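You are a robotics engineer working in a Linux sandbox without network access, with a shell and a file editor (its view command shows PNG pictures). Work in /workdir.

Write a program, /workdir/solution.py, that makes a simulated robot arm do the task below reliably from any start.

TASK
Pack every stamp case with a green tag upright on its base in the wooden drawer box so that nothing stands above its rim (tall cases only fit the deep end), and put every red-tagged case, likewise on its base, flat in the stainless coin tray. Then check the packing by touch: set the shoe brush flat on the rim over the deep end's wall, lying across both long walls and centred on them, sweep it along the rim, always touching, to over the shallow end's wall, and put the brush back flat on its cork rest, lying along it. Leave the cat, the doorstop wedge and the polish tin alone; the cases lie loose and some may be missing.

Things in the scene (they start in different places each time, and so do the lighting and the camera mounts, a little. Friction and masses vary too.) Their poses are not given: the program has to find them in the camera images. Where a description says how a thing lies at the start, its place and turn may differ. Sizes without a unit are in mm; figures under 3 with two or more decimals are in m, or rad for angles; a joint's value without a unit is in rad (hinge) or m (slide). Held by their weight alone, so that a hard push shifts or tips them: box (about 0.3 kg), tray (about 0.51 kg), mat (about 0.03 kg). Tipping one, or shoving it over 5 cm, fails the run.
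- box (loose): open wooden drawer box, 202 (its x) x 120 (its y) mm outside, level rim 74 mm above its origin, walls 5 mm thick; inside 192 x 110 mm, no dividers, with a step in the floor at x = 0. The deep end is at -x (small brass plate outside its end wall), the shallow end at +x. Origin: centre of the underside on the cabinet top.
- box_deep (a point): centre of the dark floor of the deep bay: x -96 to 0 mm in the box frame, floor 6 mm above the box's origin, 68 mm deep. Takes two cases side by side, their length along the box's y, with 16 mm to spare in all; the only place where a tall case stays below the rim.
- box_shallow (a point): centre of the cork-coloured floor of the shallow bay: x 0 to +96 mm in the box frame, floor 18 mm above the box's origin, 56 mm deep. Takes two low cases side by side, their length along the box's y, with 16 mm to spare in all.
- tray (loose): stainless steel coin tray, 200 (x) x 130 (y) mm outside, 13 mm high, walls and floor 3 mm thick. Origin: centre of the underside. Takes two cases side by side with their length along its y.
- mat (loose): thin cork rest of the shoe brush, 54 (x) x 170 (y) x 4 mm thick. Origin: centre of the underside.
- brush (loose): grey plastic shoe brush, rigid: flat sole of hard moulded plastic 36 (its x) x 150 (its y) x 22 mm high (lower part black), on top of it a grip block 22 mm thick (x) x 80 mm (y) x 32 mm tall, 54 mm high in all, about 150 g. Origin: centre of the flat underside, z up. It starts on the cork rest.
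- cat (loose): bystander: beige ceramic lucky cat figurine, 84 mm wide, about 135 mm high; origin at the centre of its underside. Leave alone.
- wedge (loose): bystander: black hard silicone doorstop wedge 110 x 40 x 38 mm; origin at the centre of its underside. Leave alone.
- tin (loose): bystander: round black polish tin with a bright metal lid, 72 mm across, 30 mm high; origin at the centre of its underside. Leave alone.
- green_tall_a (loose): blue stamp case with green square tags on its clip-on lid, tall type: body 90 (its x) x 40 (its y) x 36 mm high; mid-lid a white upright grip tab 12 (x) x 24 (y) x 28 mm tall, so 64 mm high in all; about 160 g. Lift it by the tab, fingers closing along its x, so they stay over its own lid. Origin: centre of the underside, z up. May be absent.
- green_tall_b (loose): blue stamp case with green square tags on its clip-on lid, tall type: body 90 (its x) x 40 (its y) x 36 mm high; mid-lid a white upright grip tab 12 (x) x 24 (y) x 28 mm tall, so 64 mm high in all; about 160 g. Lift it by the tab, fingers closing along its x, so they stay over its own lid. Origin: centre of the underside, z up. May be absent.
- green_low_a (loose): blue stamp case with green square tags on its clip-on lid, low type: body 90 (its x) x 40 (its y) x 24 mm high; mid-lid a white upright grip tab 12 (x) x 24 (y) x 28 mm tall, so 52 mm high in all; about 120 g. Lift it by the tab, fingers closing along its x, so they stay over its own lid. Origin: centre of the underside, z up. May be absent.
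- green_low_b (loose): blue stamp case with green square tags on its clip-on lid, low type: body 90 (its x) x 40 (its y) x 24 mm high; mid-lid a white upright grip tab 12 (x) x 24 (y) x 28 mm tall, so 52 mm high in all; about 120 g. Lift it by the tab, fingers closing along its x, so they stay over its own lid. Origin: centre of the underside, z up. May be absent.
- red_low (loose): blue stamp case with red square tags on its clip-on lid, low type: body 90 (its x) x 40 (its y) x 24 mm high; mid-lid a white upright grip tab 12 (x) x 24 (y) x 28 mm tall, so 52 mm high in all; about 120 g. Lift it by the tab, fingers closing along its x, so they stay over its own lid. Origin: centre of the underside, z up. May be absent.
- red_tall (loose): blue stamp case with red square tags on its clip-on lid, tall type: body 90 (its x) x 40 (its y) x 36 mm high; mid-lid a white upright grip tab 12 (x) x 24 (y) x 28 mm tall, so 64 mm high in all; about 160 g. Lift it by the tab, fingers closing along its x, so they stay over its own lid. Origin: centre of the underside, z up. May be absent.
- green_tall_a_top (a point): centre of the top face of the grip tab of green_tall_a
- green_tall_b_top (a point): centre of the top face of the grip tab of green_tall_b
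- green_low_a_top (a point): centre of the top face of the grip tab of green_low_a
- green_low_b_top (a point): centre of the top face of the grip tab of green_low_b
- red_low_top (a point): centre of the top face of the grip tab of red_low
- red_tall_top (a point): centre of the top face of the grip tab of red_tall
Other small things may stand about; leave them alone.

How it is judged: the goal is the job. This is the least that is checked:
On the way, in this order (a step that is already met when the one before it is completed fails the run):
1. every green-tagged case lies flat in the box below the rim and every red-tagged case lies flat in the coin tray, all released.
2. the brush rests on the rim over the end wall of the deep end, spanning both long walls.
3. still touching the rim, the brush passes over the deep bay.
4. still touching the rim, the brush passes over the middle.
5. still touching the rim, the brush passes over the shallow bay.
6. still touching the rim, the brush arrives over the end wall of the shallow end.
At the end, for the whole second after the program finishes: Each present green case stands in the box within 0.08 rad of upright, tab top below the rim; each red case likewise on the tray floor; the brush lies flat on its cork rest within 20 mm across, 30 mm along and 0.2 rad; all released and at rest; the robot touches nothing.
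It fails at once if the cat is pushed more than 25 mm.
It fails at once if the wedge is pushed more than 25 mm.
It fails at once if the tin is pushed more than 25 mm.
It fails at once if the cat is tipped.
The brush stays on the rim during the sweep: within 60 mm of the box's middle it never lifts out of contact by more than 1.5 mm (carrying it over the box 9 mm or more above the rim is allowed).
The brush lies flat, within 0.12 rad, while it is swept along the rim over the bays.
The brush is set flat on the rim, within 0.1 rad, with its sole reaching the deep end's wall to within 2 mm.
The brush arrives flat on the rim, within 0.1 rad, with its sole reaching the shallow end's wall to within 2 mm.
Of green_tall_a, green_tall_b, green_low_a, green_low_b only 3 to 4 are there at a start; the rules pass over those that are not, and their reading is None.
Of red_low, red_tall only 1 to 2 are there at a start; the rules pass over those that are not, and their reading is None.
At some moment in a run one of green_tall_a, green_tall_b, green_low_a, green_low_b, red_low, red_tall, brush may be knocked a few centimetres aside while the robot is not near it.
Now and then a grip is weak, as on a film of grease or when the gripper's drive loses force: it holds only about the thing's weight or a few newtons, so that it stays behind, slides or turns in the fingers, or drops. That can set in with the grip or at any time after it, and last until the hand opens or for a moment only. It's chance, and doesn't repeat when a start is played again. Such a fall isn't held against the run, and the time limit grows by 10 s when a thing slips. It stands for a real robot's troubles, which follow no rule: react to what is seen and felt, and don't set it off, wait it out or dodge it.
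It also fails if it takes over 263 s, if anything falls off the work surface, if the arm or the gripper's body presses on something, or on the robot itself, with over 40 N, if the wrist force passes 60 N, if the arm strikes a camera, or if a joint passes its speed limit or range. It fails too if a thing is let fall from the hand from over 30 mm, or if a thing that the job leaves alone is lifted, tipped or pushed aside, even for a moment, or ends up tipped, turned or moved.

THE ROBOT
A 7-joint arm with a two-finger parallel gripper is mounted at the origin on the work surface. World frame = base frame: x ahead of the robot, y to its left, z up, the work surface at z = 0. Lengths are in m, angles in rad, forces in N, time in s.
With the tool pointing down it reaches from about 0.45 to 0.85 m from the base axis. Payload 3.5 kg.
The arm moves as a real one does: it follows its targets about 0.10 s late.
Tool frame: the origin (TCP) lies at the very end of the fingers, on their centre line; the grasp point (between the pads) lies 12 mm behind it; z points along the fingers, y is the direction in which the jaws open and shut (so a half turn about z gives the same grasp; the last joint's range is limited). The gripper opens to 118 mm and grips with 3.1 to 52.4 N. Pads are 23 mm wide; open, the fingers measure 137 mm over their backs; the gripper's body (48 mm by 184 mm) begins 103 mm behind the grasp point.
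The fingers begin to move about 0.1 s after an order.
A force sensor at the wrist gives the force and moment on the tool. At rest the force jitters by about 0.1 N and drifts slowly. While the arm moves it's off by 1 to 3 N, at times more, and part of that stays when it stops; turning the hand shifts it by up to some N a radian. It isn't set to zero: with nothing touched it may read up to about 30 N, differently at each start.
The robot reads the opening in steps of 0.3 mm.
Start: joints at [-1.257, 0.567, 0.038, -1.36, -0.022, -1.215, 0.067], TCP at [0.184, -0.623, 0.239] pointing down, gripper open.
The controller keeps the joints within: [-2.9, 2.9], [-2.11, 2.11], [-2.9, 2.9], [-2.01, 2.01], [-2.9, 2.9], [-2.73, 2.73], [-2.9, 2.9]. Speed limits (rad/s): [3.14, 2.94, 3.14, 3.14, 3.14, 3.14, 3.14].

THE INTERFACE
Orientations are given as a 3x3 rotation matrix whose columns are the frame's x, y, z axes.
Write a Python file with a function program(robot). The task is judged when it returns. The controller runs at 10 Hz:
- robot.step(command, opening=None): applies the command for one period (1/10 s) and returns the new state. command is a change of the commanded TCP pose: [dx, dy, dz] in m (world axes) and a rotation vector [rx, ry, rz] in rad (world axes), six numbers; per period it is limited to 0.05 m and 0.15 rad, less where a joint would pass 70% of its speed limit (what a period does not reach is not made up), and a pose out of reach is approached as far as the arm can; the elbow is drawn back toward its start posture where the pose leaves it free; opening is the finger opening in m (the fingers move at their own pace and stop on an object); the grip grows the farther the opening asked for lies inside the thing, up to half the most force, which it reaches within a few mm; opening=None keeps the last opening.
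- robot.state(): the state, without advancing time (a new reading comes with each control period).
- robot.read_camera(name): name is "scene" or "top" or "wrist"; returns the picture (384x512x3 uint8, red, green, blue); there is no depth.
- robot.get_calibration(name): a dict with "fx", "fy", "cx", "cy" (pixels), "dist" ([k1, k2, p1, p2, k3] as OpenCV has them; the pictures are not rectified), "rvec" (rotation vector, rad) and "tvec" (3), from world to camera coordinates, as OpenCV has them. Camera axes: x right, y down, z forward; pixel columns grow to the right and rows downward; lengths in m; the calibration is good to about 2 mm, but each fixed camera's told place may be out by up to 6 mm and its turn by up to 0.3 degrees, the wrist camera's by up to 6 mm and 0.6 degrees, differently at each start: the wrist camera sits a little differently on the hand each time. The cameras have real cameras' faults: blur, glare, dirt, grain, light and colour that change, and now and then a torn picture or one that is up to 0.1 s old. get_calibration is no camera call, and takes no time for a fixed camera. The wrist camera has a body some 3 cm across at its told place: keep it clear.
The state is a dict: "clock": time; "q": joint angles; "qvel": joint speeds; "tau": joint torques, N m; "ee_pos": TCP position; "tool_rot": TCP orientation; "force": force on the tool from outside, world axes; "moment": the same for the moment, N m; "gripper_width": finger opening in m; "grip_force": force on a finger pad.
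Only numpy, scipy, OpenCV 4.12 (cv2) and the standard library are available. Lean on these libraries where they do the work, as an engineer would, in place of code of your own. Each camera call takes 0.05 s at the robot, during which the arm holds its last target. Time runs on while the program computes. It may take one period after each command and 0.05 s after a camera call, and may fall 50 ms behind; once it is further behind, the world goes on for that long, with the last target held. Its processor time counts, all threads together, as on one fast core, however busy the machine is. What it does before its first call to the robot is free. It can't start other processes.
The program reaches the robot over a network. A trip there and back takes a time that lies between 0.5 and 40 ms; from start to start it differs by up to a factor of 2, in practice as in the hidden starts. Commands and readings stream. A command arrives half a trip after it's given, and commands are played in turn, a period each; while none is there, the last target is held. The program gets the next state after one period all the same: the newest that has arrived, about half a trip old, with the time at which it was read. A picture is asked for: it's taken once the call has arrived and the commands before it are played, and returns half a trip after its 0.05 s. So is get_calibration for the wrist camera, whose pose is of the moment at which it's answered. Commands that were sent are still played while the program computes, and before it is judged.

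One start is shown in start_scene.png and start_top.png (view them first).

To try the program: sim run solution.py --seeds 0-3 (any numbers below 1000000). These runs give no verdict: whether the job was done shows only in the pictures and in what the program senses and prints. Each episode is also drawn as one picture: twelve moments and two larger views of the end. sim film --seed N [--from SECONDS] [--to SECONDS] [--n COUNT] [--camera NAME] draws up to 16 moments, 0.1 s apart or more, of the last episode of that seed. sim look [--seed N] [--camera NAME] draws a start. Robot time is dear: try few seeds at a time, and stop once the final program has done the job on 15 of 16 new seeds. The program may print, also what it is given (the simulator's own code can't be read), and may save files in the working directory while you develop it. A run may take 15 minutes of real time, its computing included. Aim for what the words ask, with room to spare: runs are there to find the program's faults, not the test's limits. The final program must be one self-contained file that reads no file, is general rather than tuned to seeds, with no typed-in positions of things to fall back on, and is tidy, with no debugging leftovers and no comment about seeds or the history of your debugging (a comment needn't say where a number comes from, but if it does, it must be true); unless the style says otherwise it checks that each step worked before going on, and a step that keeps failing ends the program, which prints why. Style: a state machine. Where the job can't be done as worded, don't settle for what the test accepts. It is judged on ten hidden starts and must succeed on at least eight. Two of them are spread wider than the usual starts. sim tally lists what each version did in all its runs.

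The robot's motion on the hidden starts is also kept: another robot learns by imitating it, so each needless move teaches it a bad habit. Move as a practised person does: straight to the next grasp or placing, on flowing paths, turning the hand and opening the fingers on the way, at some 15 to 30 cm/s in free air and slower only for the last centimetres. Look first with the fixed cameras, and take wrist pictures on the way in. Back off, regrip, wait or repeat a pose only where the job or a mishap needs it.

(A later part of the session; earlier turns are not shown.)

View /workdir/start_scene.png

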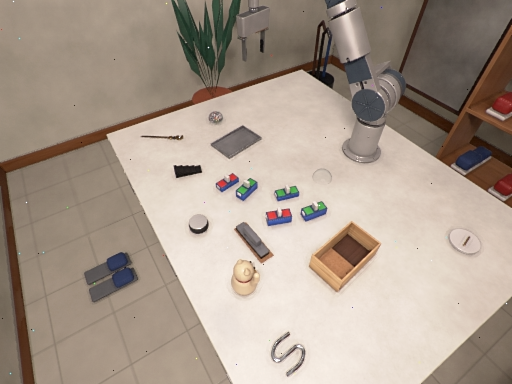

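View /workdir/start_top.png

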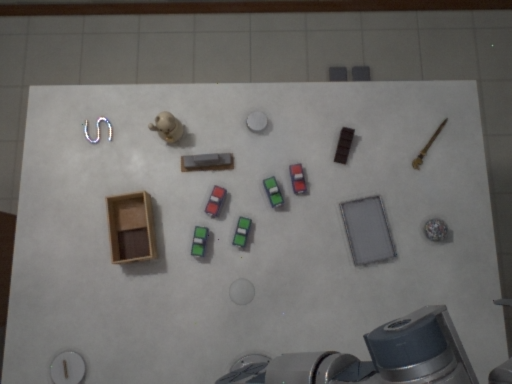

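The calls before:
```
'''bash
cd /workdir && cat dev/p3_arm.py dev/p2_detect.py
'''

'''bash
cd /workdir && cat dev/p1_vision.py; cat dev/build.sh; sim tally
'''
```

```text


# --------------------------------------------------------------------------
# Moving the arm
# --------------------------------------------------------------------------

PERIOD = 0.1
CRUISE, TURN_RATE, ACCELERATION = 0.29, 1.4, 0.6    # m/s, rad/s, m/s^2
INNER_REACH = 0.47                                  # nearer the base, the elbow has to swing out
WRIST_LENGTH = 0.44                                 # from the fingertips to the wrist joint
DOWN = np.diag([1.0, -1.0, -1.0])


def coordinates(tool):
    """A tool pose as (x, y, z, yaw, tilt x, tilt y), yaw within half a turn of the arm's bearing."""
    axis = np.cross((0, 0, -1), tool[:3, 2])
    tilt = axis / (np.linalg.norm(axis) + 1e-12) * np.arccos(np.clip(-tool[2, 2], -1, 1))
    bearing = np.arctan2(tool[1, 3], tool[0, 3])
    return np.r_[tool[:3, 3], bearing + wrap(yaw_of(turn(-tilt) @ tool[:3, :3]) - bearing), tilt[:2]]


def tool_at(c):
    return pose(c[:3], turn((c[4], c[5], 0)) @ turn((0, 0, c[3])) @ DOWN)


def wrist_turn(tool):
    return coordinates(tool)[3] - np.arctan2(tool[1, 3], tool[0, 3])


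def turning(start, goal):
    """The hand's turn between two poses, plus a charge for coming near the last joint's limits."""
    twist = abs(wrist_turn(goal))
    return abs(coordinates(goal)[3] - coordinates(start)[3]) + 0.15 * twist + 10 * max(0, twist - 2.1)


def reachable(tool, nearest):
    """The tool pose, leant outwards about the fingertips if the wrist would be nearer the base than this."""
    wrist = backed_off(tool, WRIST_LENGTH)[:2, 3]
    lean = max(0.0, nearest - np.linalg.norm(wrist)) / WRIST_LENGTH
    axis = np.array([-wrist[1], wrist[0], 0]) / np.linalg.norm(wrist)
    return pose(tool[:3, 3] + (0, 0, 0.015 * lean), turn(lean * axis) @ tool[:3, :3])


def backed_off(tool, distance):
    return tool @ pose((0, 0, -distance))


def arch(start, goal, clear, top, run_in):
    """Path that rises straight to the height clear, curves over at top and ends run_in straight down."""
    a, b = coordinates(start), coordinates(goal)
    length = np.linalg.norm(b[:2] - a[:2])
    blend = min(0.5, 0.11 / (length + 1e-6))
    t = np.linspace(0, 1, 25)
    lift = min(max(a[2], clear), top)
    progress = np.r_[0 * t, blend * t ** 2, blend + (1 - 2 * blend) * t, 1 - blend * (1 - t) ** 2, 1]
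    path = a + np.outer(progress, b - a)
    path[:, 2] = np.r_[a[2] + (lift - a[2]) * t, top - (top - lift) * (1 - t) ** 2,
                       top + 0 * t, top - (top - b[2] - run_in) * t ** 2, b[2]]
    # Bow outwards where the straight line would pass too near the base.
    radius = np.linalg.norm(path[:, :2], axis=1)
    shortfall = min(INNER_REACH + 0.02, max(radius[0], radius[-1])) - radius[np.abs(progress - 0.5).argmin()]
    path[:, :2] *= (1 + max(shortfall, 0) * 4 * progress * (1 - progress) / radius)[:, None]
    return path


def line(start, goal):
    return np.array([coordinates(start), coordinates(goal)])


def descent(start, goal, direction, align):
    """Path to the goal that runs straight in the direction after its first stretch, align long."""
    a, b = coordinates(start), coordinates(goal)
    b[3] = a[3] + wrap(b[3] - a[3])
    axis = np.r_[direction, 0, 0, 0]
    length = (b - a) @ axis
    t = np.linspace(0, 1, 100)
    u = (t * abs(length) / min(align, abs(length) + 1e-9)).clip(0, 1)
    return a + np.outer(t * length, axis) + np.outer(u * u * (3 - 2 * u), b - a - length * axis)


def timed(path, speed, end_speed=0.0):
    """One point of the path per period, within the limits on speed and acceleration."""
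    scale = np.r_[1, 1, 1, [CRUISE / TURN_RATE] * 3]
    shift, swing = (np.linalg.norm(part, axis=1) for part in np.hsplit(np.diff(path * scale, axis=0), 2))
    along = np.r_[0, np.maximum(shift, swing).cumsum()]
    if along[-1] < 1e-4:
        return path[-1:]
    s = np.linspace(0, along[-1], max(5, int(along[-1] / 0.002)))
    points = np.stack([np.interp(s, along, column) for column in path.T], 1)
    curvature = np.linalg.norm(np.gradient(np.gradient(points * scale, s, axis=0), s, axis=0), axis=1)
    cap = np.minimum(speed ** 2, (2 * ACCELERATION / (curvature + 1e-6)).clip(0.04 ** 2))
    folded = np.linalg.norm(points[:, :2], axis=1) < INNER_REACH - 0.3 * points[:, 2]
    cap[folded] = cap[folded].clip(0, 0.16 ** 2)
    cap[0], cap[-1] = 0, end_speed ** 2
    v = np.sqrt((cap + 2 * ACCELERATION * np.abs(s[:, None] - s)).min(1))
    clock = np.r_[0, (2 * np.diff(s) / (v[1:] + v[:-1])).cumsum()]
    ticks = np.linspace(0, clock[-1], int(np.ceil(clock[-1] / PERIOD)) + 1)[1:]
    return np.stack([np.interp(ticks, clock, column) for column in points.T], 1)


class Arm:
    """The robot with its commanded pose and its wrist camera."""

    def __init__(self, robot):
        self.robot = robot
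        self.target = self.tool
        self.lens = robot.get_calibration("wrist")
        self.mount = inverse(self.tool) @ inverse(pose(self.lens["tvec"], turn(self.lens["rvec"])))

    @property
    def tool(self):
        state = self.robot.state()
        return pose(state["ee_pos"], state["tool_rot"])

    @property
    def force(self):
        return np.array(self.robot.state()["force"])

    @property
    def width(self):
        return self.robot.state()["gripper_width"]

    @property
    def grip(self):
        return self.robot.state()["grip_force"]

    def step(self, target=None, opening=None):
        target = self.target if target is None else target
        self.robot.step(np.r_[target[:3, 3] - self.target[:3, 3], rotvec(target[:3, :3] @ self.target[:3, :3].T)],
                        opening)
        self.target = target

    def follow(self, path, speed=CRUISE, end_speed=0.0, limit=20.0, stop=lambda: False, opening=lambda: None):
        """Run along a path. False if stop() or a change of force beyond the limit ends it early."""
        free = self.force
        for point in timed(path, speed, end_speed):
            self.step(tool_at(point), opening())
            if np.linalg.norm(self.force - free) > limit:
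                self.step(self.tool)
                return False
            if stop():
                return False
        return True

    def settle(self, tolerance):
        """Let the arm catch up, and make up for what its joint limits swallowed."""
        goal = self.target
        for _ in range(12):
            before = self.tool
            self.step()
            error = inverse(self.tool) @ goal
            if np.linalg.norm(error[:3, 3]) < tolerance and np.linalg.norm(rotvec(error[:3, :3])) < 0.02:
                return True
            if np.abs(self.tool - before)[:3, 3].max() < 0.0005:
                self.target = self.tool
                if not self.follow(line(self.target, goal), 0.1):
                    return False
        return False

    def look(self):
        image = self.robot.read_camera("wrist")
        tool = self.tool
        return View(image, self.lens, tool @ self.mount, [(hand_shape(self.width), tool)]), tool

    def calibrate(self):
        """Find how the wrist camera really sits on the hand, from the open fingers in its picture."""
        view = View(self.robot.read_camera("wrist"), self.lens, self.mount)
        fingers, pivot = hand_shape(self.width), pose(self.mount[:3, 3])
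        fingers.blocks = fingers.blocks[:0]
        spread = (0.004,) * 3 + (0.006,) * 3
        result = fit([view], fingers, np.eye(4), (0.009,) * 3 + (0,) * 3, spread, pivot=pivot)
        result = fit([view], fingers, result.pose, (0,) * 6, spread, pivot=pivot)
        print("DBG cal", round(result.score, 2), (inverse(result.pose) @ self.mount - self.mount)[:3, 3].round(4), rotvec(result.pose[:3, :3]).round(3)) #DEV
        if result.score < 0.3:
            return False
        self.mount = inverse(result.pose) @ self.mount
        return True

    def fixed_views(self, frames=1):
        return [View(np.median([self.robot.read_camera(name) for _ in range(frames)], 0).astype(np.uint8),
                     self.robot.get_calibration(name)) for name in ("top", "scene")]


# --------------------------------------------------------------------------
# Finding things: templates turned over plan views
# --------------------------------------------------------------------------

class Plan:
    """A level grid on which pictures are laid out as if seen from straight above."""

    def __init__(self, low, high, cell):
        self.cell = cell
        self.size = [fft.next_fast_len(round((b - a) / cell), real=True) for a, b in zip(low, high)]
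        axes = [a + cell * np.arange(n) for a, n in zip(low, self.size)]
        self.xy = np.stack(np.meshgrid(*axes, indexing="ij"), -1)

    def colours(self, view, z, even_out=True):
        """The picture's colours at height z, as a share of the surface's own."""
        image = view.sample(view.project(np.dstack([self.xy, np.full(self.xy.shape[:2], z)])))
        if not even_out:
            return image
        small = cv2.resize(image, None, fx=self.cell / 0.012, fy=self.cell / 0.012, interpolation=cv2.INTER_AREA)
        surface = cv2.medianBlur((small * 128).clip(1, 255).astype(np.uint8), 29).astype(np.float32) / 128
        return image / cv2.resize(cv2.blur(surface, (5, 5)), image.shape[1::-1])

    def template(self, yaw, rectangles):
        """Spectrum of rectangles (x, y, half x, half y, value) in mm, turned by yaw."""
        radius = max(np.hypot(abs(x) + hx, abs(y) + hy) for x, y, hx, hy, _ in rectangles)
        cells = np.arange(-round(radius * MM / self.cell), round(radius * MM / self.cell) + 1)
        a, b = np.meshgrid(cells * self.cell / MM, cells * self.cell / MM, indexing="ij")
        x, y = a * np.cos(yaw) + b * np.sin(yaw), b * np.cos(yaw) - a * np.sin(yaw)
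        patch = np.zeros(a.shape)
        for cx, cy, hx, hy, value in rectangles:
            inside = np.minimum(hx - np.abs(x - cx), hy - np.abs(y - cy)) * MM / self.cell
            patch += value * (inside + 0.5).clip(0, 1)
        whole = np.zeros(self.size, np.float32)
        whole[np.ix_(cells, cells)] = patch / patch.clip(0).sum()
        return fft.rfft2(whole).conj()

    def agreed(self, spectra):
        """Mean of the cameras' score maps, allowing for their calibration errors."""
        maps = [fft.irfft2(spectrum, self.size) for spectrum in spectra]
        return np.mean([0.2 * m + 0.8 * cv2.dilate(m, np.ones((3, 3), np.uint8)) for m in maps], 0)

    def behind(self, view, z, others):
        """Where the height z is out of the camera's sight."""
        points = np.c_[self.xy.reshape(-1, 2), np.full(self.xy.size // 2, z)]
        return ~view.sees(points, others).reshape(self.size)

    def within(self, T, half_x, half_y):
        local = np.abs((self.xy - T[:2, 3]) @ T[:2, :2])
        return (local[..., 0] < half_x) & (local[..., 1] < half_y)

    def peaks(self, scorer, turns, count, apart):
        """The best (score, pose) pairs of scorer(yaw), a map, over half a turn."""
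        yaws = np.arange(turns) * np.pi / turns
        scores = np.array([scorer(yaw) for yaw in yaws])
        best, found = scores.max(0), []
        for _ in range(count):
            i, j = np.unravel_index(best.argmax(), best.shape)
            found.append((float(best[i, j]), flat(*self.xy[i, j], 0, yaws[scores[:, i, j].argmax()])))
            best[self.within(found[-1][1], *apart)] = -np.inf
        return found


def tint(image, name):
    """How clearly each pixel has a colour, 0 to 1. Grey means darker than the surface, too."""
    r, g, b = cv2.split(image)
    high = np.maximum(np.maximum(r, g), b)
    if name == "grey":
        chroma = (high - np.minimum(np.minimum(r, g), b)) / (high + 0.15)
        return ((0.95 - high) / 0.2).clip(0, 1) * (3 - 12 * chroma).clip(0, 1)
    if name == "green":
        excess = (g - np.maximum(r, b)) / 0.25
    elif name == "red":
        excess = (r - np.maximum(g, b) - (g - b).clip(0)) / 0.35
    elif name == "blue":
        excess = (b - np.maximum(r, g)) / 0.2
    else:
        excess = np.minimum(r - b, 2.5 * (g - b)) / 0.3     # wood and cork
    return (excess / (high + 0.1) - 0.1).clip(0, 1)


def brush_candidates(plan, views, z, count, even_out=False):
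    """Likely places and turns of the brush, best first."""
    spectra = []
    for view in views:
        grey = tint(plan.colours(view, z + 0.025, even_out), "grey")
        grey[plan.behind(view, z + 0.025, ())] = 0.2
        spectra.append(fft.rfft2(grey))
    body = [(0, 0, 18, 75, 1.5), (0, 0, 34, 92, -0.5)]
    peaks = plan.peaks(lambda yaw: plan.agreed(np.array(spectra) * plan.template(yaw, body)), 20, count, (0.02, 0.04))
    return [raised(T, z) for score, T in peaks if score > 0.2]


def case_candidates(plan, views, colour, count, even_out=True):
    """Likely poses of upright cases with tags of this colour, best first."""
    tags = [fft.rfft2(tint(plan.colours(view, 0.03, even_out), colour)) for view in views]
    half = [(26.5, 0, 14.5, 15.5, 1.6), (25, 0, 25, 25, -0.6)]

    def scorer(yaw):
        one = plan.template(yaw, half)
        return np.minimum(plan.agreed([t * one for t in tags]), plan.agreed([t * one.conj() for t in tags]))

    return [T for score, T in plan.peaks(scorer, 16, count, (0.06, 0.035)) if score > 0.12]


def fit_each(views, shape, T, search, others=()):
    """Fit a level thing in each fixed camera on its own and average the results."""
    fits = [fit([view], shape, T, search, others=others) for view in views]
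    weights = np.array([f.score ** 2 * f.seen + 1e-9 for f in fits])
    x, y = np.average([f.pose[:2, 3] for f in fits], 0, weights)
    yaw = yaw_of(T) + np.average([wrap(yaw_of(f.pose) - yaw_of(T)) for f in fits], 0, weights)
    seen = np.array([f.seen for f in fits])
    return Fit(flat(x, y, T[2, 3], yaw), np.average([f.score for f in fits], 0, seen + 1e-9), seen.max())


WORKSPACE = (0.25, -0.65), (0.97, 0.65)
HALF_TURN = flat(0, 0, 0, np.pi)


def find_box(views):
    plan = Plan(*WORKSPACE, 0.006)
    wood = np.array([fft.rfft2(tint(plan.colours(view, 0.04), "wood")) for view in views])
    outline = [(0, 0, 105, 64, 1.5), (0, 0, 135, 94, -0.5)]
    _, T = plan.peaks(lambda yaw: plan.agreed(wood * plan.template(yaw, outline)), 24, 1, (0, 0))[0]
    found = fit_each(views, BOX, T, sliding(0.025, 0.2))

    def floor_brightness(T):
        """How much brighter the floor is at +x than at -x."""
        total = 0.0
        for view in views:
            levels = []
            for side, z in ((1, 0.018), (-1, 0.006)):
                spots = apply(T, [(side * x, y, z) for x in np.linspace(0.01, 0.085, 8)
                                  for y in np.linspace(-0.045, 0.045, 8)])
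                spots = spots[view.sees(spots, [(BOX, T)])]
                if len(spots) > 8:
                    levels.append(np.log(np.median(view.sample(view.project(spots)[None])[..., 0]) + 0.05))
            total += levels[0] - levels[1] if len(levels) == 2 else 0.0
        return total

    T = max(found.pose, found.pose @ HALF_TURN, key=floor_brightness)
    return fit_each(views, BOX, T, sliding(0.012, 0.06))


def find_tray(views, box):
    """The tray is a colourless rectangle of edges."""
    plan = Plan(*WORKSPACE, 0.004)
    fields = []
    for view in views:
        image = plan.colours(view, 0.008)
        coloured = np.max([tint(image, name) for name in ("green", "red", "blue", "wood")], 0) > 0.6
        grey = image.mean(2)
        gx, gy = cv2.Sobel(grey, -1, 0, 1) / 8, cv2.Sobel(grey, -1, 1, 0) / 8
        gain = cv2.erode(1 - coloured.astype(np.float32), np.ones((3, 3))) / (gx * gx + gy * gy + 0.03 ** 2)
        gain[plan.within(box, 0.115, 0.075)] = 0
        fields.append(fft.rfft2([(gx * gx - gy * gy) * gain, 2 * gx * gy * gain]))
    sides = [(98, 0, 6, 58, 1), (-98, 0, 6, 58, 1), (0, 63, 92, 6, -1), (0, -63, 92, 6, -1)]

    def scorer(yaw):
        template, c, s = plan.template(yaw, sides), float(np.cos(2 * yaw)), float(np.sin(2 * yaw))
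        return plan.agreed([(c * straight + s * slanted) * template for straight, slanted in fields])

    _, T = plan.peaks(scorer, 36, 1, (0, 0))[0]
    return fit_each(views, TRAY, T, sliding(0.012, 0.08), [(BOX, box)])


def find_mat(views, box):
    """The cork rest shows as a frame of cork round the dark brush."""
    plan = Plan(*WORKSPACE, 0.004)
    maps = []
    for view in views:
        image = plan.colours(view, 0.008)
        cork = tint(image, "wood")
        tagged = np.max([tint(image, name) for name in ("green", "blue")], 0)
        dark = ((0.9 - image[..., 2]) / 0.3).clip(0, 1) - 2 * tagged
        boxed = plan.behind(view, 0.008, [(BOX_BULK, box)])
        cork[boxed] = dark[boxed] = 0
        maps.append(fft.rfft2([cork, dark]))
    frame = [(0, 0, 28, 86, 1.5), (0, 0, 17, 74, -1.5), (0, 0, 40, 98, -0.5)]
    body = [(0, 0, 27, 85, 2), (0, 0, 40, 98, -1)]

    def scorer(yaw):
        a, b = plan.template(yaw, frame), plan.template(yaw, body)
        return plan.agreed([cork * a + dark * b for cork, dark in maps])

    def merit(candidate):
        likeness, T = candidate
        mat = fit_each(views, MAT, T, sliding(0.012, 0.08), [(BOX, box), (BRUSH, raised(T, 0.004))])
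        brush = max(vetted(fit([view], BRUSH, raised(mat.pose, 0.004), sliding(0.012, 0.1)), [view], BRUSH, ()).score
                    for view in views)
        print("DBG matc", round(likeness, 2), round(mat.score, 2), round(brush, 2), T[:2, 3].round(2)) #DEV
        return likeness + mat.score + brush, mat

    return max(map(merit, plan.peaks(scorer, 36, 3, (0.06, 0.1))), key=lambda rated: rated[0])[1]


def find_cat(views, box):
    """The cat is the beige thing that both cameras see well above the surface."""
    plan = Plan(*WORKSPACE, 0.006)
    beige = [(2 * tint(plan.colours(view, 0.07), "wood")).clip(0, 1) * ~plan.behind(view, 0.07, [(BOX_BULK, box)])
             for view in views]
    beige = 0.5 * np.min(beige, 0) + 0.5 * np.mean(beige, 0)
    score, T = plan.peaks(lambda yaw: cv2.blur(beige, (11, 11)), 1, 1, (0, 0))[0]
    return Fit(T, score, 1.0)


def share_a_tag(A, B):
    tags = [(0.0265, 0, 0), (-0.0265, 0, 0)]
    return np.linalg.norm(apply(A, tags)[:, None, :2] - apply(B, tags)[None, :, :2], axis=2).min() < 0.022


def find_cases(views, colour, box, ignore=lambda T: False):
    """Upright cases on the work surface, as (fit, size) pairs, best first."""
    candidates, found = [], []
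    for T in case_candidates(Plan(*WORKSPACE, 0.005), views, colour, 6):
        if not ignore(T):
            T = fit_each(views, CASES[colour, "low"], T, sliding(0.012, 0.15), [(BOX, box)]).pose
            candidates.append(max(((fit_each(views, CASES[colour, size], T, sliding(0.008, 0.05), [(BOX, box)]), size)
                                   for size in LID), key=lambda c: c[0].score))
    for result, size in sorted(candidates, key=lambda c: -c[0].score):
        if result.score > 0.3 and not any(share_a_tag(result.pose, other.pose) for other, _ in found):
            found.append((result, size))
    return found


ANY_WAY = (0.004, 0.004, 0.004, 0.06, 0.06, 0.06)       # spread for refining all six freedoms
# How a fallen thing may lie: turns about its own x and y.
UPRIGHT = [(0, 0, 0)]
FALLEN = [(x, 0, 0) for x in (0.55, 1.65, 2.4, 3.1)] + [(0, y, 0) for y in (0.45, 0.9, 1.57, 2.1, 2.55)]


def vetted(result, views, shape, others):
    """The fit, marked down as far as the shape's faces do not show their colours."""
    credit = 1.0
    for colour, spots in shape.paint.items():
        spots, shown = apply(result.pose, spots), []
        for view in views:
            pixels = view.project(spots)[view.sees(spots, [(shape, result.pose), *others])]
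            if len(pixels):
                shown.extend(tint(view.sample(pixels[None]), colour)[0])
        if len(shown) > 2:
            credit = min(credit, np.mean(shown) / (0.7 if colour == "grey" else 0.45))
    return Fit(result.pose, result.score * credit, result.seen)


def refine(views, shape, T, others):
    """Fit all six freedoms, searching the tilt and the slide in turn."""
    for search in ((0, 0, 0.008, 0.2, 0.2, 0), (0.005, 0.005, 0, 0, 0, 0.08), (0,) * 6):
        result = fit(views, shape, T, search, ANY_WAY, others)
        T = result.pose
    return vetted(result, views, shape, others)


def locate(view, shape, pixels, attitudes, supports, others):
    """The likeliest poses of a thing that shows near the pixels and rests at one of the heights."""
    middle, eye, fits = shape.blocks[0].mean(0), view.camera[:3, 3], []
    for pixel, attitude, support in itertools.product(pixels, attitudes, supports):
        ray = view.ray(pixel)
        for yaw in np.arange(0, 2 * np.pi if any(attitude) else np.pi, np.pi / 8):
            lying = pose(rotation=turn((0, 0, yaw)) @ turn(attitude)) @ pose(-middle)
            centre = pose(eye + ray * (support - shape.lowest(lying) - eye[2]) / ray[2])
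            result = fit([view], shape, centre @ lying, sliding(0.026, 0.2), others=others, pivot=inverse(lying))
            fits.append(vetted(result, [view], shape, others))
    fits.sort(key=lambda f: -f.evidence)
    return sorted((refine([view], shape, f.pose, others) for f in fits[:10]), key=lambda f: -f.evidence)
```

```text
"""Pack the stamp cases, check the packing with the shoe brush, put the brush back.

The fixed cameras find everything roughly. On the way in to each grasp or placing
one wrist picture is taken, and the known shapes are fitted to its edges. The job
itself is a state machine, see State and Job at the end of the file.
"""

import enum
import itertools
from collections import Counter
from dataclasses import dataclass

import cv2
import numpy as np
from scipy import fft
from scipy.spatial.transform import Rotation

cv2.setNumThreads(1)

MM = 1e-3


# --------------------------------------------------------------------------
# Poses (4x4 matrices)
# --------------------------------------------------------------------------

def pose(position=(0, 0, 0), rotation=np.eye(3)):
    T = np.eye(4)
    T[:3, :3], T[:3, 3] = rotation, position
    return T


def turn(rotvec):
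    return cv2.Rodrigues(np.asarray(rotvec, float))[0]


def rotvec(rotation):
    return Rotation.from_matrix(rotation).as_rotvec()


def flat(x, y, z=0.0, yaw=0.0):
    """Pose of a thing that stands level."""
    return pose((x, y, z), turn((0, 0, yaw)))


def raised(T, height):
    return pose((0, 0, height)) @ T


def inverse(T):
    return pose(-T[:3, :3].T @ T[:3, 3], T[:3, :3].T)


def apply(T, points):
    return np.asarray(points) @ T[:3, :3].T + T[:3, 3]


def yaw_of(T):
    return np.arctan2(T[1, 0], T[0, 0])


def tilt_of(T):
    return np.arccos(np.clip(T[2, 2], -1, 1))


def wrap(angle, period=2 * np.pi):
    return (angle + period / 2) % period - period / 2


def gap(A, B):
    """Horizontal distance between two poses."""
    return np.linalg.norm(A[:2, 3] - B[:2, 3])


def over(T, holder, half_x, half_y):
    """Whether T lies over a rectangle round the holder's origin."""
    x, y, _ = apply(inverse(holder), T[:3, 3])
    return abs(x) < half_x and abs(y) < half_y


# --------------------------------------------------------------------------
# Shapes: blocks that hide things, and edges that show in pictures
# --------------------------------------------------------------------------

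# Change of (red, green, blue) met on crossing an edge inwards; ANY is unsigned.
ANY = (0, 0, 0)
DARKER = (-0.4, -0.4, -0.4)
BRIGHTER = (0.4, 0.4, 0.4)
TO_BLUE = (-1.0, -0.5, 1.0)
TO_WOOD = (1.0, 0, -1.2)
TO_GREY = (-3.0, 0, 2.1)
TO_TAG = {"green": (-0.3, 1.2, -0.9), "red": (1.2, -0.3, -0.9)}


class Shape:
    """A rigid thing in its own frame. Sizes are given in mm and kept in m."""

    def __init__(self, spacing):
        self.spacing = spacing
        self.blocks = np.empty((0, 2, 3))
        # Per edge point: place, tangent, inward direction, both face normals,
        # colour change as an outline, weight as an outline and as a crease.
        self.points = np.empty((0, 20))
        self.paint = {}         # colour: spots on the faces that have it

    def block(self, low, high):
        self.blocks = np.concatenate([self.blocks, np.array([[low, high]]) * MM])
        return self

    def edge(self, a, b, inward, colour, faces=((0, 0, 1), (0, 0, -1)), weight=1.0, crease=0.0):
        a, b = np.array(a, float), np.array(b, float)
        length = np.linalg.norm(b - a)
        count = max(2, round(length / self.spacing))
        places = a + np.outer((np.arange(count) + 0.75) / (count + 0.5), b - a)
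        rest = np.r_[(b - a) / length, inward, faces[0], faces[1], colour, weight, crease]
        self.points = np.vstack([self.points, np.c_[places * MM, np.tile(rest, (count, 1))]])
        return self

    def rectangle(self, low, high, z, colour, weight=1.0):
        (x0, y0), (x1, y1) = low, high
        for a, b, inward in (((x0, y0), (x1, y0), (0, 1, 0)), ((x0, y1), (x1, y1), (0, -1, 0)),
                             ((x0, y0), (x0, y1), (1, 0, 0)), ((x1, y0), (x1, y1), (-1, 0, 0))):
            self.edge((*a, z), (*b, z), inward, colour, weight=weight)
        return self

    def cuboid(self, low, high, colour, weight=1.0, crease=0.0):
        """The twelve edges of a block."""
        ends, axes = np.array([low, high], float), np.eye(3)
        for along, i, j in itertools.product(range(3), (0, 1), (0, 1)):
            u, v = (along + 1) % 3, (along + 2) % 3
            a, b = ends.copy()
            a[u] = b[u] = ends[i, u]
            a[v] = b[v] = ends[j, v]
            faces = axes[u] * (2 * i - 1), axes[v] * (2 * j - 1)
            self.edge(a, b, -faces[0] - faces[1], colour, faces, weight, crease)
        return self

    def solid(self, low, high, colour, weight=1.0, crease=0.0):
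        return self.block(low, high).cuboid(low, high, colour, weight, crease)

    def painted(self, colour, xs, ys, zs):
        spots = np.array(list(itertools.product(xs, ys, zs))) * MM
        self.paint[colour] = np.vstack([self.paint.get(colour, np.empty((0, 3))), spots])
        return self

    @property
    def corners(self):
        return np.array([corner for block in self.blocks for corner in itertools.product(*block.T)])

    def lowest(self, T):
        return apply(T, self.corners)[:, 2].min()

    def hides(self, points, eye):
        """Which points cannot be seen from the eye (all in the shape's frame)."""
        ray = eye - points
        ray = np.where(np.abs(ray) < 1e-9, 1e-9, ray)[:, None]
        t0 = (self.blocks[:, 0] + 0.4 * MM - points[:, None]) / ray
        t1 = (self.blocks[:, 1] - 0.4 * MM - points[:, None]) / ray
        enter, leave = np.minimum(t0, t1).max(2), np.maximum(t0, t1).min(2)
        return ((enter < leave) & (leave > 0) & (enter < 1)).any(1)


TAG_NEAR, TAG_FAR, TAG_SIDE = 12.0, 40.3, 15.1      # tag edges from the lid's centre, mm


def case_shape(colour, lid):
    shape = Shape(5).solid((-44.4, -19.4, 0), (44.4, 19.4, lid), TO_BLUE, 0.7)
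    shape.solid((-5.5, -11.5, lid), (5.5, 11.5, lid + 28), ANY, 0.3)
    shape.painted(colour, (-34, -20, 20, 34), (-9, 9), [lid])
    shape.painted("blue", (-36, -12, 12, 36), (-20, 20), (6, lid - 6)).painted("blue", (-36, -12, 12, 36), (-12, 12), [0])
    shape.rectangle((TAG_NEAR, -TAG_SIDE), (TAG_FAR, TAG_SIDE), lid, TO_TAG[colour])
    return shape.rectangle((-TAG_FAR, -TAG_SIDE), (-TAG_NEAR, TAG_SIDE), lid, TO_TAG[colour])


def box_shape():
    shape = Shape(7).cuboid((-101, -60, 0), (101, 60, 74), TO_WOOD, crease=0.7)
    shape.block((-101, -60, 0), (-96, 60, 74)).block((96, -60, 0), (101, 60, 74))
    shape.block((-101, -60, 0), (101, -55, 74)).block((-101, 55, 0), (101, 60, 74))
    shape.block((-101, -60, 0), (101, 60, 6)).block((0, -60, 0), (101, 60, 18))
    shape.rectangle((-96, -55), (96, 55), 74, DARKER, 0.7)
    return shape.edge((0, -55, 18), (0, 55, 18), (1, 0, 0), BRIGHTER)


def tray_shape():
    shape = Shape(8).cuboid((-100, -65, 0), (100, 65, 13), ANY, crease=0.5)
    shape.block((-100, -65, 0), (-97, 65, 13)).block((97, -65, 0), (100, 65, 13))
    shape.block((-100, -65, 0), (100, -62, 13)).block((-100, 62, 0), (100, 65, 13))
    shape.block((-100, -65, 0), (100, 65, 3))
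    return shape.rectangle((-97, -62), (97, 62), 13, ANY, 0.5).rectangle((-97, -62), (97, 62), 3, ANY, 0.5)


def brush_shape():
    shape = Shape(5).solid((-17.5, -74.5, 0), (17.5, 74.5, 21.5), TO_GREY)
    along = np.linspace(-68, 68, 12)
    shape.painted("grey", (-18, 18), along, [11]).painted("grey", (-14, 14), along, (0, 22))
    shape.painted("grey", (-11, 11), along[3:9], [40]).painted("grey", [0], along[3:9], [54])
    return shape.solid((-11, -40, 21), (11, 40, 54), ANY, 0.3, crease=0.15)


def hand_shape(opening):
    """The gripper in the tool frame, with the finger edges that the wrist camera sees."""
    shape, h = Shape(3).block((-24, -92, -160), (24, 92, -101)), opening / MM / 2
    faces = (0, 0, -1), (0, 0, 1)
    for side in (1, -1):
        y0, y1 = sorted((side * (h - 1), side * (h + 12)))
        shape.block((-13, y0, -110), (13, y1, 2))
        for a, b, inward in (((-10.1, h, -2.6), (12.5, h, -2.6), (0, 1, 0)),
                             ((-10.1, h, -2.6), (-10.3, h, -63), (0, 1, 0)),
                             ((-10.3, h + 2.8, -63), (12.7, h + 2.8, -63), (0, -1, 0)),
                             ((-11, h + 2.8, -66), (-11, h + 2.8, -85), (0, 1, 0)),
                             ((9.9, h + 9.4, 0.7), (10.3, h + 11.1, -95), (0, -1, 0)),
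                             ((9.9, h + 2.8, 0.7), (9.9, h + 9.4, 0.7), (0, 0, -1))):
            mirror = np.array([1, side, 1])
            shape.edge(a * mirror, b * mirror, inward * mirror, DARKER, faces)
    return shape


LID = {"low": 24, "tall": 36}
CASES = {(colour, size): case_shape(colour, lid) for colour in TO_TAG for size, lid in LID.items()}
BOX, TRAY, BRUSH = box_shape(), tray_shape(), brush_shape()
BOX_BULK = Shape(5).block((-110, -69, 0), (110, 69, 78))     # the box with a margin, for masking it out
MAT = Shape(5).solid((-27, -85, 0), (27, 85, 4), TO_WOOD)


# --------------------------------------------------------------------------
# Pictures
# --------------------------------------------------------------------------

class View:
    """A picture, scaled so that the work surface is white, with its camera."""

    def __init__(self, image, calibration, camera=None, hidden_by=()):
        self.calibration = calibration
        if camera is None:
            camera = inverse(pose(calibration["tvec"], turn(calibration["rvec"])))
        self.camera, self.to_camera = camera, inverse(camera)
        self.hidden_by = list(hidden_by)
        sample = image[::6, ::6].reshape(-1, 3).astype(np.float32)
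        brightness = sample.min(1)
        white = np.median(sample[brightness >= np.percentile(brightness, 70)], axis=0) + 1
        self.image = cv2.GaussianBlur(image, (3, 3), 0.7).astype(np.float32) / white

    def project(self, points):
        c = self.calibration
        k1, k2, p1, p2, k3 = c["dist"]
        local = apply(self.to_camera, points)
        depth = np.maximum(local[..., 2], 1e-3)
        x, y = np.clip(local[..., 0] / depth, -1.2, 1.2), np.clip(local[..., 1] / depth, -1.2, 1.2)
        r2 = x * x + y * y
        radial = 1 + r2 * (k1 + r2 * (k2 + r2 * k3))
        u = x * radial + 2 * p1 * x * y + p2 * (r2 + 2 * x * x)
        v = y * radial + 2 * p2 * x * y + p1 * (r2 + 2 * y * y)
        return np.stack([c["fx"] * u + c["cx"], c["fy"] * v + c["cy"]], -1)

    def ray(self, pixel):
        c = self.calibration
        matrix = np.array([[c["fx"], 0, c["cx"]], [0, c["fy"], c["cy"]], [0, 0, 1]])
        x, y = cv2.undistortPoints(np.array([[pixel]], float), matrix, np.array(c["dist"])).ravel()
        return self.camera[:3, :3] @ (x, y, 1)

    def sample(self, pixels):
        return cv2.remap(self.image, pixels.astype(np.float32), None, cv2.INTER_LINEAR,
                         borderMode=cv2.BORDER_REPLICATE)

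    def sees(self, points, others=()):
        pixels = self.project(points)
        seen = ((pixels > 3) & (pixels < np.array(self.image.shape[1::-1]) - 4)).all(1)
        for shape, T in [*self.hidden_by, *others]:
            back = inverse(T)
            seen &= ~shape.hides(apply(back, points), apply(back, self.camera[:3, 3]))
        return seen


class Edges:
    """The visible edge points of a posed shape, and the contrast across each."""

    def __init__(self, view, shape, T, others, reach, pivot):
        rows = shape.points
        eye = apply(inverse(T), view.camera[:3, 3]) - rows[:, :3]
        facing = ((eye * rows[:, 9:12]).sum(1) > 0).astype(int) + ((eye * rows[:, 12:15]).sum(1) > 0)
        weight = np.choose(facing, [0, rows[:, 18], rows[:, 19]])
        keep = np.flatnonzero(weight > 0)
        keep = keep[view.sees(apply(T, rows[keep, :3]), [(shape, T), *others])]
        rows, self.weight = rows[keep], weight[keep]
        self.lengthwise = np.abs(rows[:, 3]) > 0.5
        if not len(keep):
            self.slope, self.contrast = np.empty((0, 6)), np.empty((0, 2 * reach + 1))
            return

        nudges = np.zeros((6, len(rows), 3))
        nudges[1], nudges[2], nudges[3:] = rows[:, 3:6], rows[:, 6:9], pivot[:3, :3].T[:, None]
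        pixels = view.project(apply(T, rows[:, :3] + 1e-4 * nudges))
        self.pixels, moved = pixels[0], (pixels[1:] - pixels[0]) / 1e-4
        normal = moved[0, :, ::-1] * (1, -1)
        normal /= np.linalg.norm(normal, axis=1, keepdims=True) + 1e-9
        normal *= np.where((moved[1] * normal).sum(1) < 0, -1, 1)[:, None]
        self.rows,self.normal=rows,normal #DEV
        # Pixels along the normal per unit of shift and turn of the pivot.
        shift = (moved[2:] * normal).sum(2).T
        self.slope = np.c_[shift, np.cross(apply(inverse(pivot), rows[:, :3]), shift)]

        steps = np.arange(-reach - 1, reach + 2)
        colours = view.sample(self.pixels[:, None] + steps[:, None] * normal[:, None])
        level = cv2.blur(colours.mean(2), (21, 1))[:, 1:-1] + 0.15
        change = colours[:, 2:] - colours[:, :-2]
        expected = np.where(facing[keep, None] == 1, rows[:, 15:18], 0)
        contrast = np.where(expected.any(1)[:, None], np.einsum("nsc,nc->ns", change, expected),
                            0.6 * np.linalg.norm(change, axis=2)).clip(0) / level
        self.contrast = contrast / (contrast + 0.15)


@dataclass
class Fit:
    pose: np.ndarray
    score: float        # mean contrast under the visible edges, 0 to 1
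    seen: float         # summed weight of the edge points in sight

    @property
    def evidence(self):
        """For comparing poses that show different numbers of edges."""
        return (self.score - 0.25) * self.seen


def fit(views, shape, T, search, spread=None, others=(), pivot=np.eye(4)):
    """Fit a shape's edges to pictures.

    search and spread hold six numbers: shifts along and turns about the axes of the
    pivot, a frame on the shape. A grid of +-search is tried first; the best pose is then
    refined, held loosely to it by the standard deviations in spread (zero means fixed).
    """
    search = np.array(search, float)
    spread = search if spread is None else np.array(spread, float)

    def look(reach):
        parts = [Edges(view, shape, T, others, reach, pivot) for view in views]
        return [np.concatenate([getattr(p, name) for p in parts])
                for name in ("slope", "contrast", "weight", "lengthwise")]

    def shifted(delta):
        return T @ pivot @ pose(delta[:3], turn(delta[3:])) @ inverse(pivot)

    slope, contrast, weight, _ = look(0)
    if len(weight) < 12:
        return Fit(T, 0.0, 0.0)

    pixels = np.percentile(np.abs(slope), 95, axis=0) * search
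    if pixels.max() > 2:
        coarse = max(1.5, (np.prod(2 * pixels[pixels > 1]) / 2500) ** (1 / (pixels > 1).sum()))
        axes = [np.linspace(-s, s, 2 * round(p / coarse) + 1) if round(p / coarse) else [0.0]
                for s, p in zip(search, pixels)]
        grid = np.stack(np.meshgrid(*axes), -1).reshape(-1, 6)
        reach = int((np.abs(slope) @ search).max()) + 2
        slope, contrast, weight, _ = look(reach)
        if coarse > 2:
            contrast = cv2.dilate(contrast, np.ones((1, 3), np.uint8))
        table = (contrast * weight[:, None]).astype(np.float32).ravel()
        start = np.arange(len(weight)) * (2 * reach + 1) + reach + 0.5
        index = (grid.astype(np.float32) @ slope.T.astype(np.float32) + start.astype(np.float32))
        T = shifted(grid[table[index.astype(np.int32)].sum(1).argmax()])

    free, total = spread > 0, np.zeros(6)
    for reach in (4, 3, 3):
        slope, contrast, weight, _ = look(reach)
        if len(weight) < 12:
            return Fit(T, 0.0, 0.0)
        steps = np.arange(-reach, reach + 1)
        peak = (contrast * np.exp(-0.5 * (steps / reach) ** 2))[:, 1:-1].argmax(1) + 1
        left, middle, right = (contrast[np.arange(len(peak)), peak + k] for k in (-1, 0, 1))
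        offset = steps[peak] + np.clip(0.5 * (right - left) / np.maximum(2 * middle - left - right, 1e-6), -1, 1)
        J, delta = slope[:, free], np.zeros(6)
        stiffness = np.diag(spread[free] ** -2.0)
        for _ in range(4):
            w = weight * middle ** 2 / (1 + (offset - J @ delta[free]) ** 2)
            delta[free] = np.linalg.solve(J.T @ (J * w[:, None]) + stiffness,
                                          J.T @ (w * offset) - stiffness @ total[free])
        total += delta
        T = shifted(delta)
    # Edges of both directions must match, or a pose that has slid along would pass.
    _, contrast, weight, lengthwise = look(1)
    match = contrast @ (0.25, 0.5, 0.25) * weight
    score = np.prod([match[part].sum() / (weight[part].sum() + 0.5) for part in (lengthwise, ~lengthwise)]) ** 0.5
    return Fit(T, float(score), float(weight.sum()))


def sliding(shift, yaw):
    """Search or spread for a thing that can only slide and turn on its base."""
    return shift, shift, 0, 0, 0, yaw
cd /workdir/dev
cat p1_vision.py p2_detect.py p3_arm.py p4_job.py | grep -v '#DEV$' > ../solution.py
cat p1_vision.py p2_detect.py p3_arm.py p4_job.py wrap.py > dbg.py
cat dbg.py inject.py > inj.py
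version 1, dev/grab.py: 12 runs, on seeds 0-11; peak wrist force 0 N, highest fall 0 mm, largest shift of a thing to be left alone 0 mm
version 2, dev/explore.py: 1 runs, on seeds 2; peak wrist force 62 N, highest fall 0 mm, largest shift of a thing to be left alone 0 mm
version 3, dev/explore.py: 1 runs, on seeds 2; peak wrist force 33 N, highest fall 0 mm, largest shift of a thing to be left alone 2 mm
version 4, dev/explore2.py: 1 runs, on seeds 2; peak wrist force 14 N, highest fall 0 mm, largest shift of a thing to be left alone 1 mm
version 5, dev/dbg.py: 1 runs, on seeds 2; peak wrist force 13 N, highest fall 0 mm, largest shift of a thing to be left alone 0 mm
version 6, dev/dbg.py: 2 runs, on seeds 2-3; peak wrist force 31 N, highest fall 0 mm, largest shift of a thing to be left alone 0 mm
version 7, dev/dbg.py: 4 runs, on seeds 3-6; peak wrist force 40 N, highest fall 0 mm, largest shift of a thing to be left alone 0 mm
version 8, dev/inj.py: 2 runs, on seeds 7-8; peak wrist force 62 N, highest fall 75 mm, largest shift of a thing to be left alone 0 mm
version 9, dev/inj.py: 3 runs, on seeds 7,9-10; peak wrist force 66 N, highest fall 79 mm, largest shift of a thing to be left alone 0 mm
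version 10, dev/inj.py: 2 runs, on seeds 7,10; peak wrist force 30 N, highest fall 77 mm, largest shift of a thing to be left alone 0 mm
version 11, dev/inj.py: 2 runs, on seeds 7,10; peak wrist force 71 N, highest fall 99 mm, largest shift of a thing to be left alone 0 mm
version 12, dev/dbg.py: 8 runs, on seeds 11-18; peak wrist force 61 N, highest fall 0 mm, largest shift of a thing to be left alone 0 mm
The program as it stands hasn't run.
```

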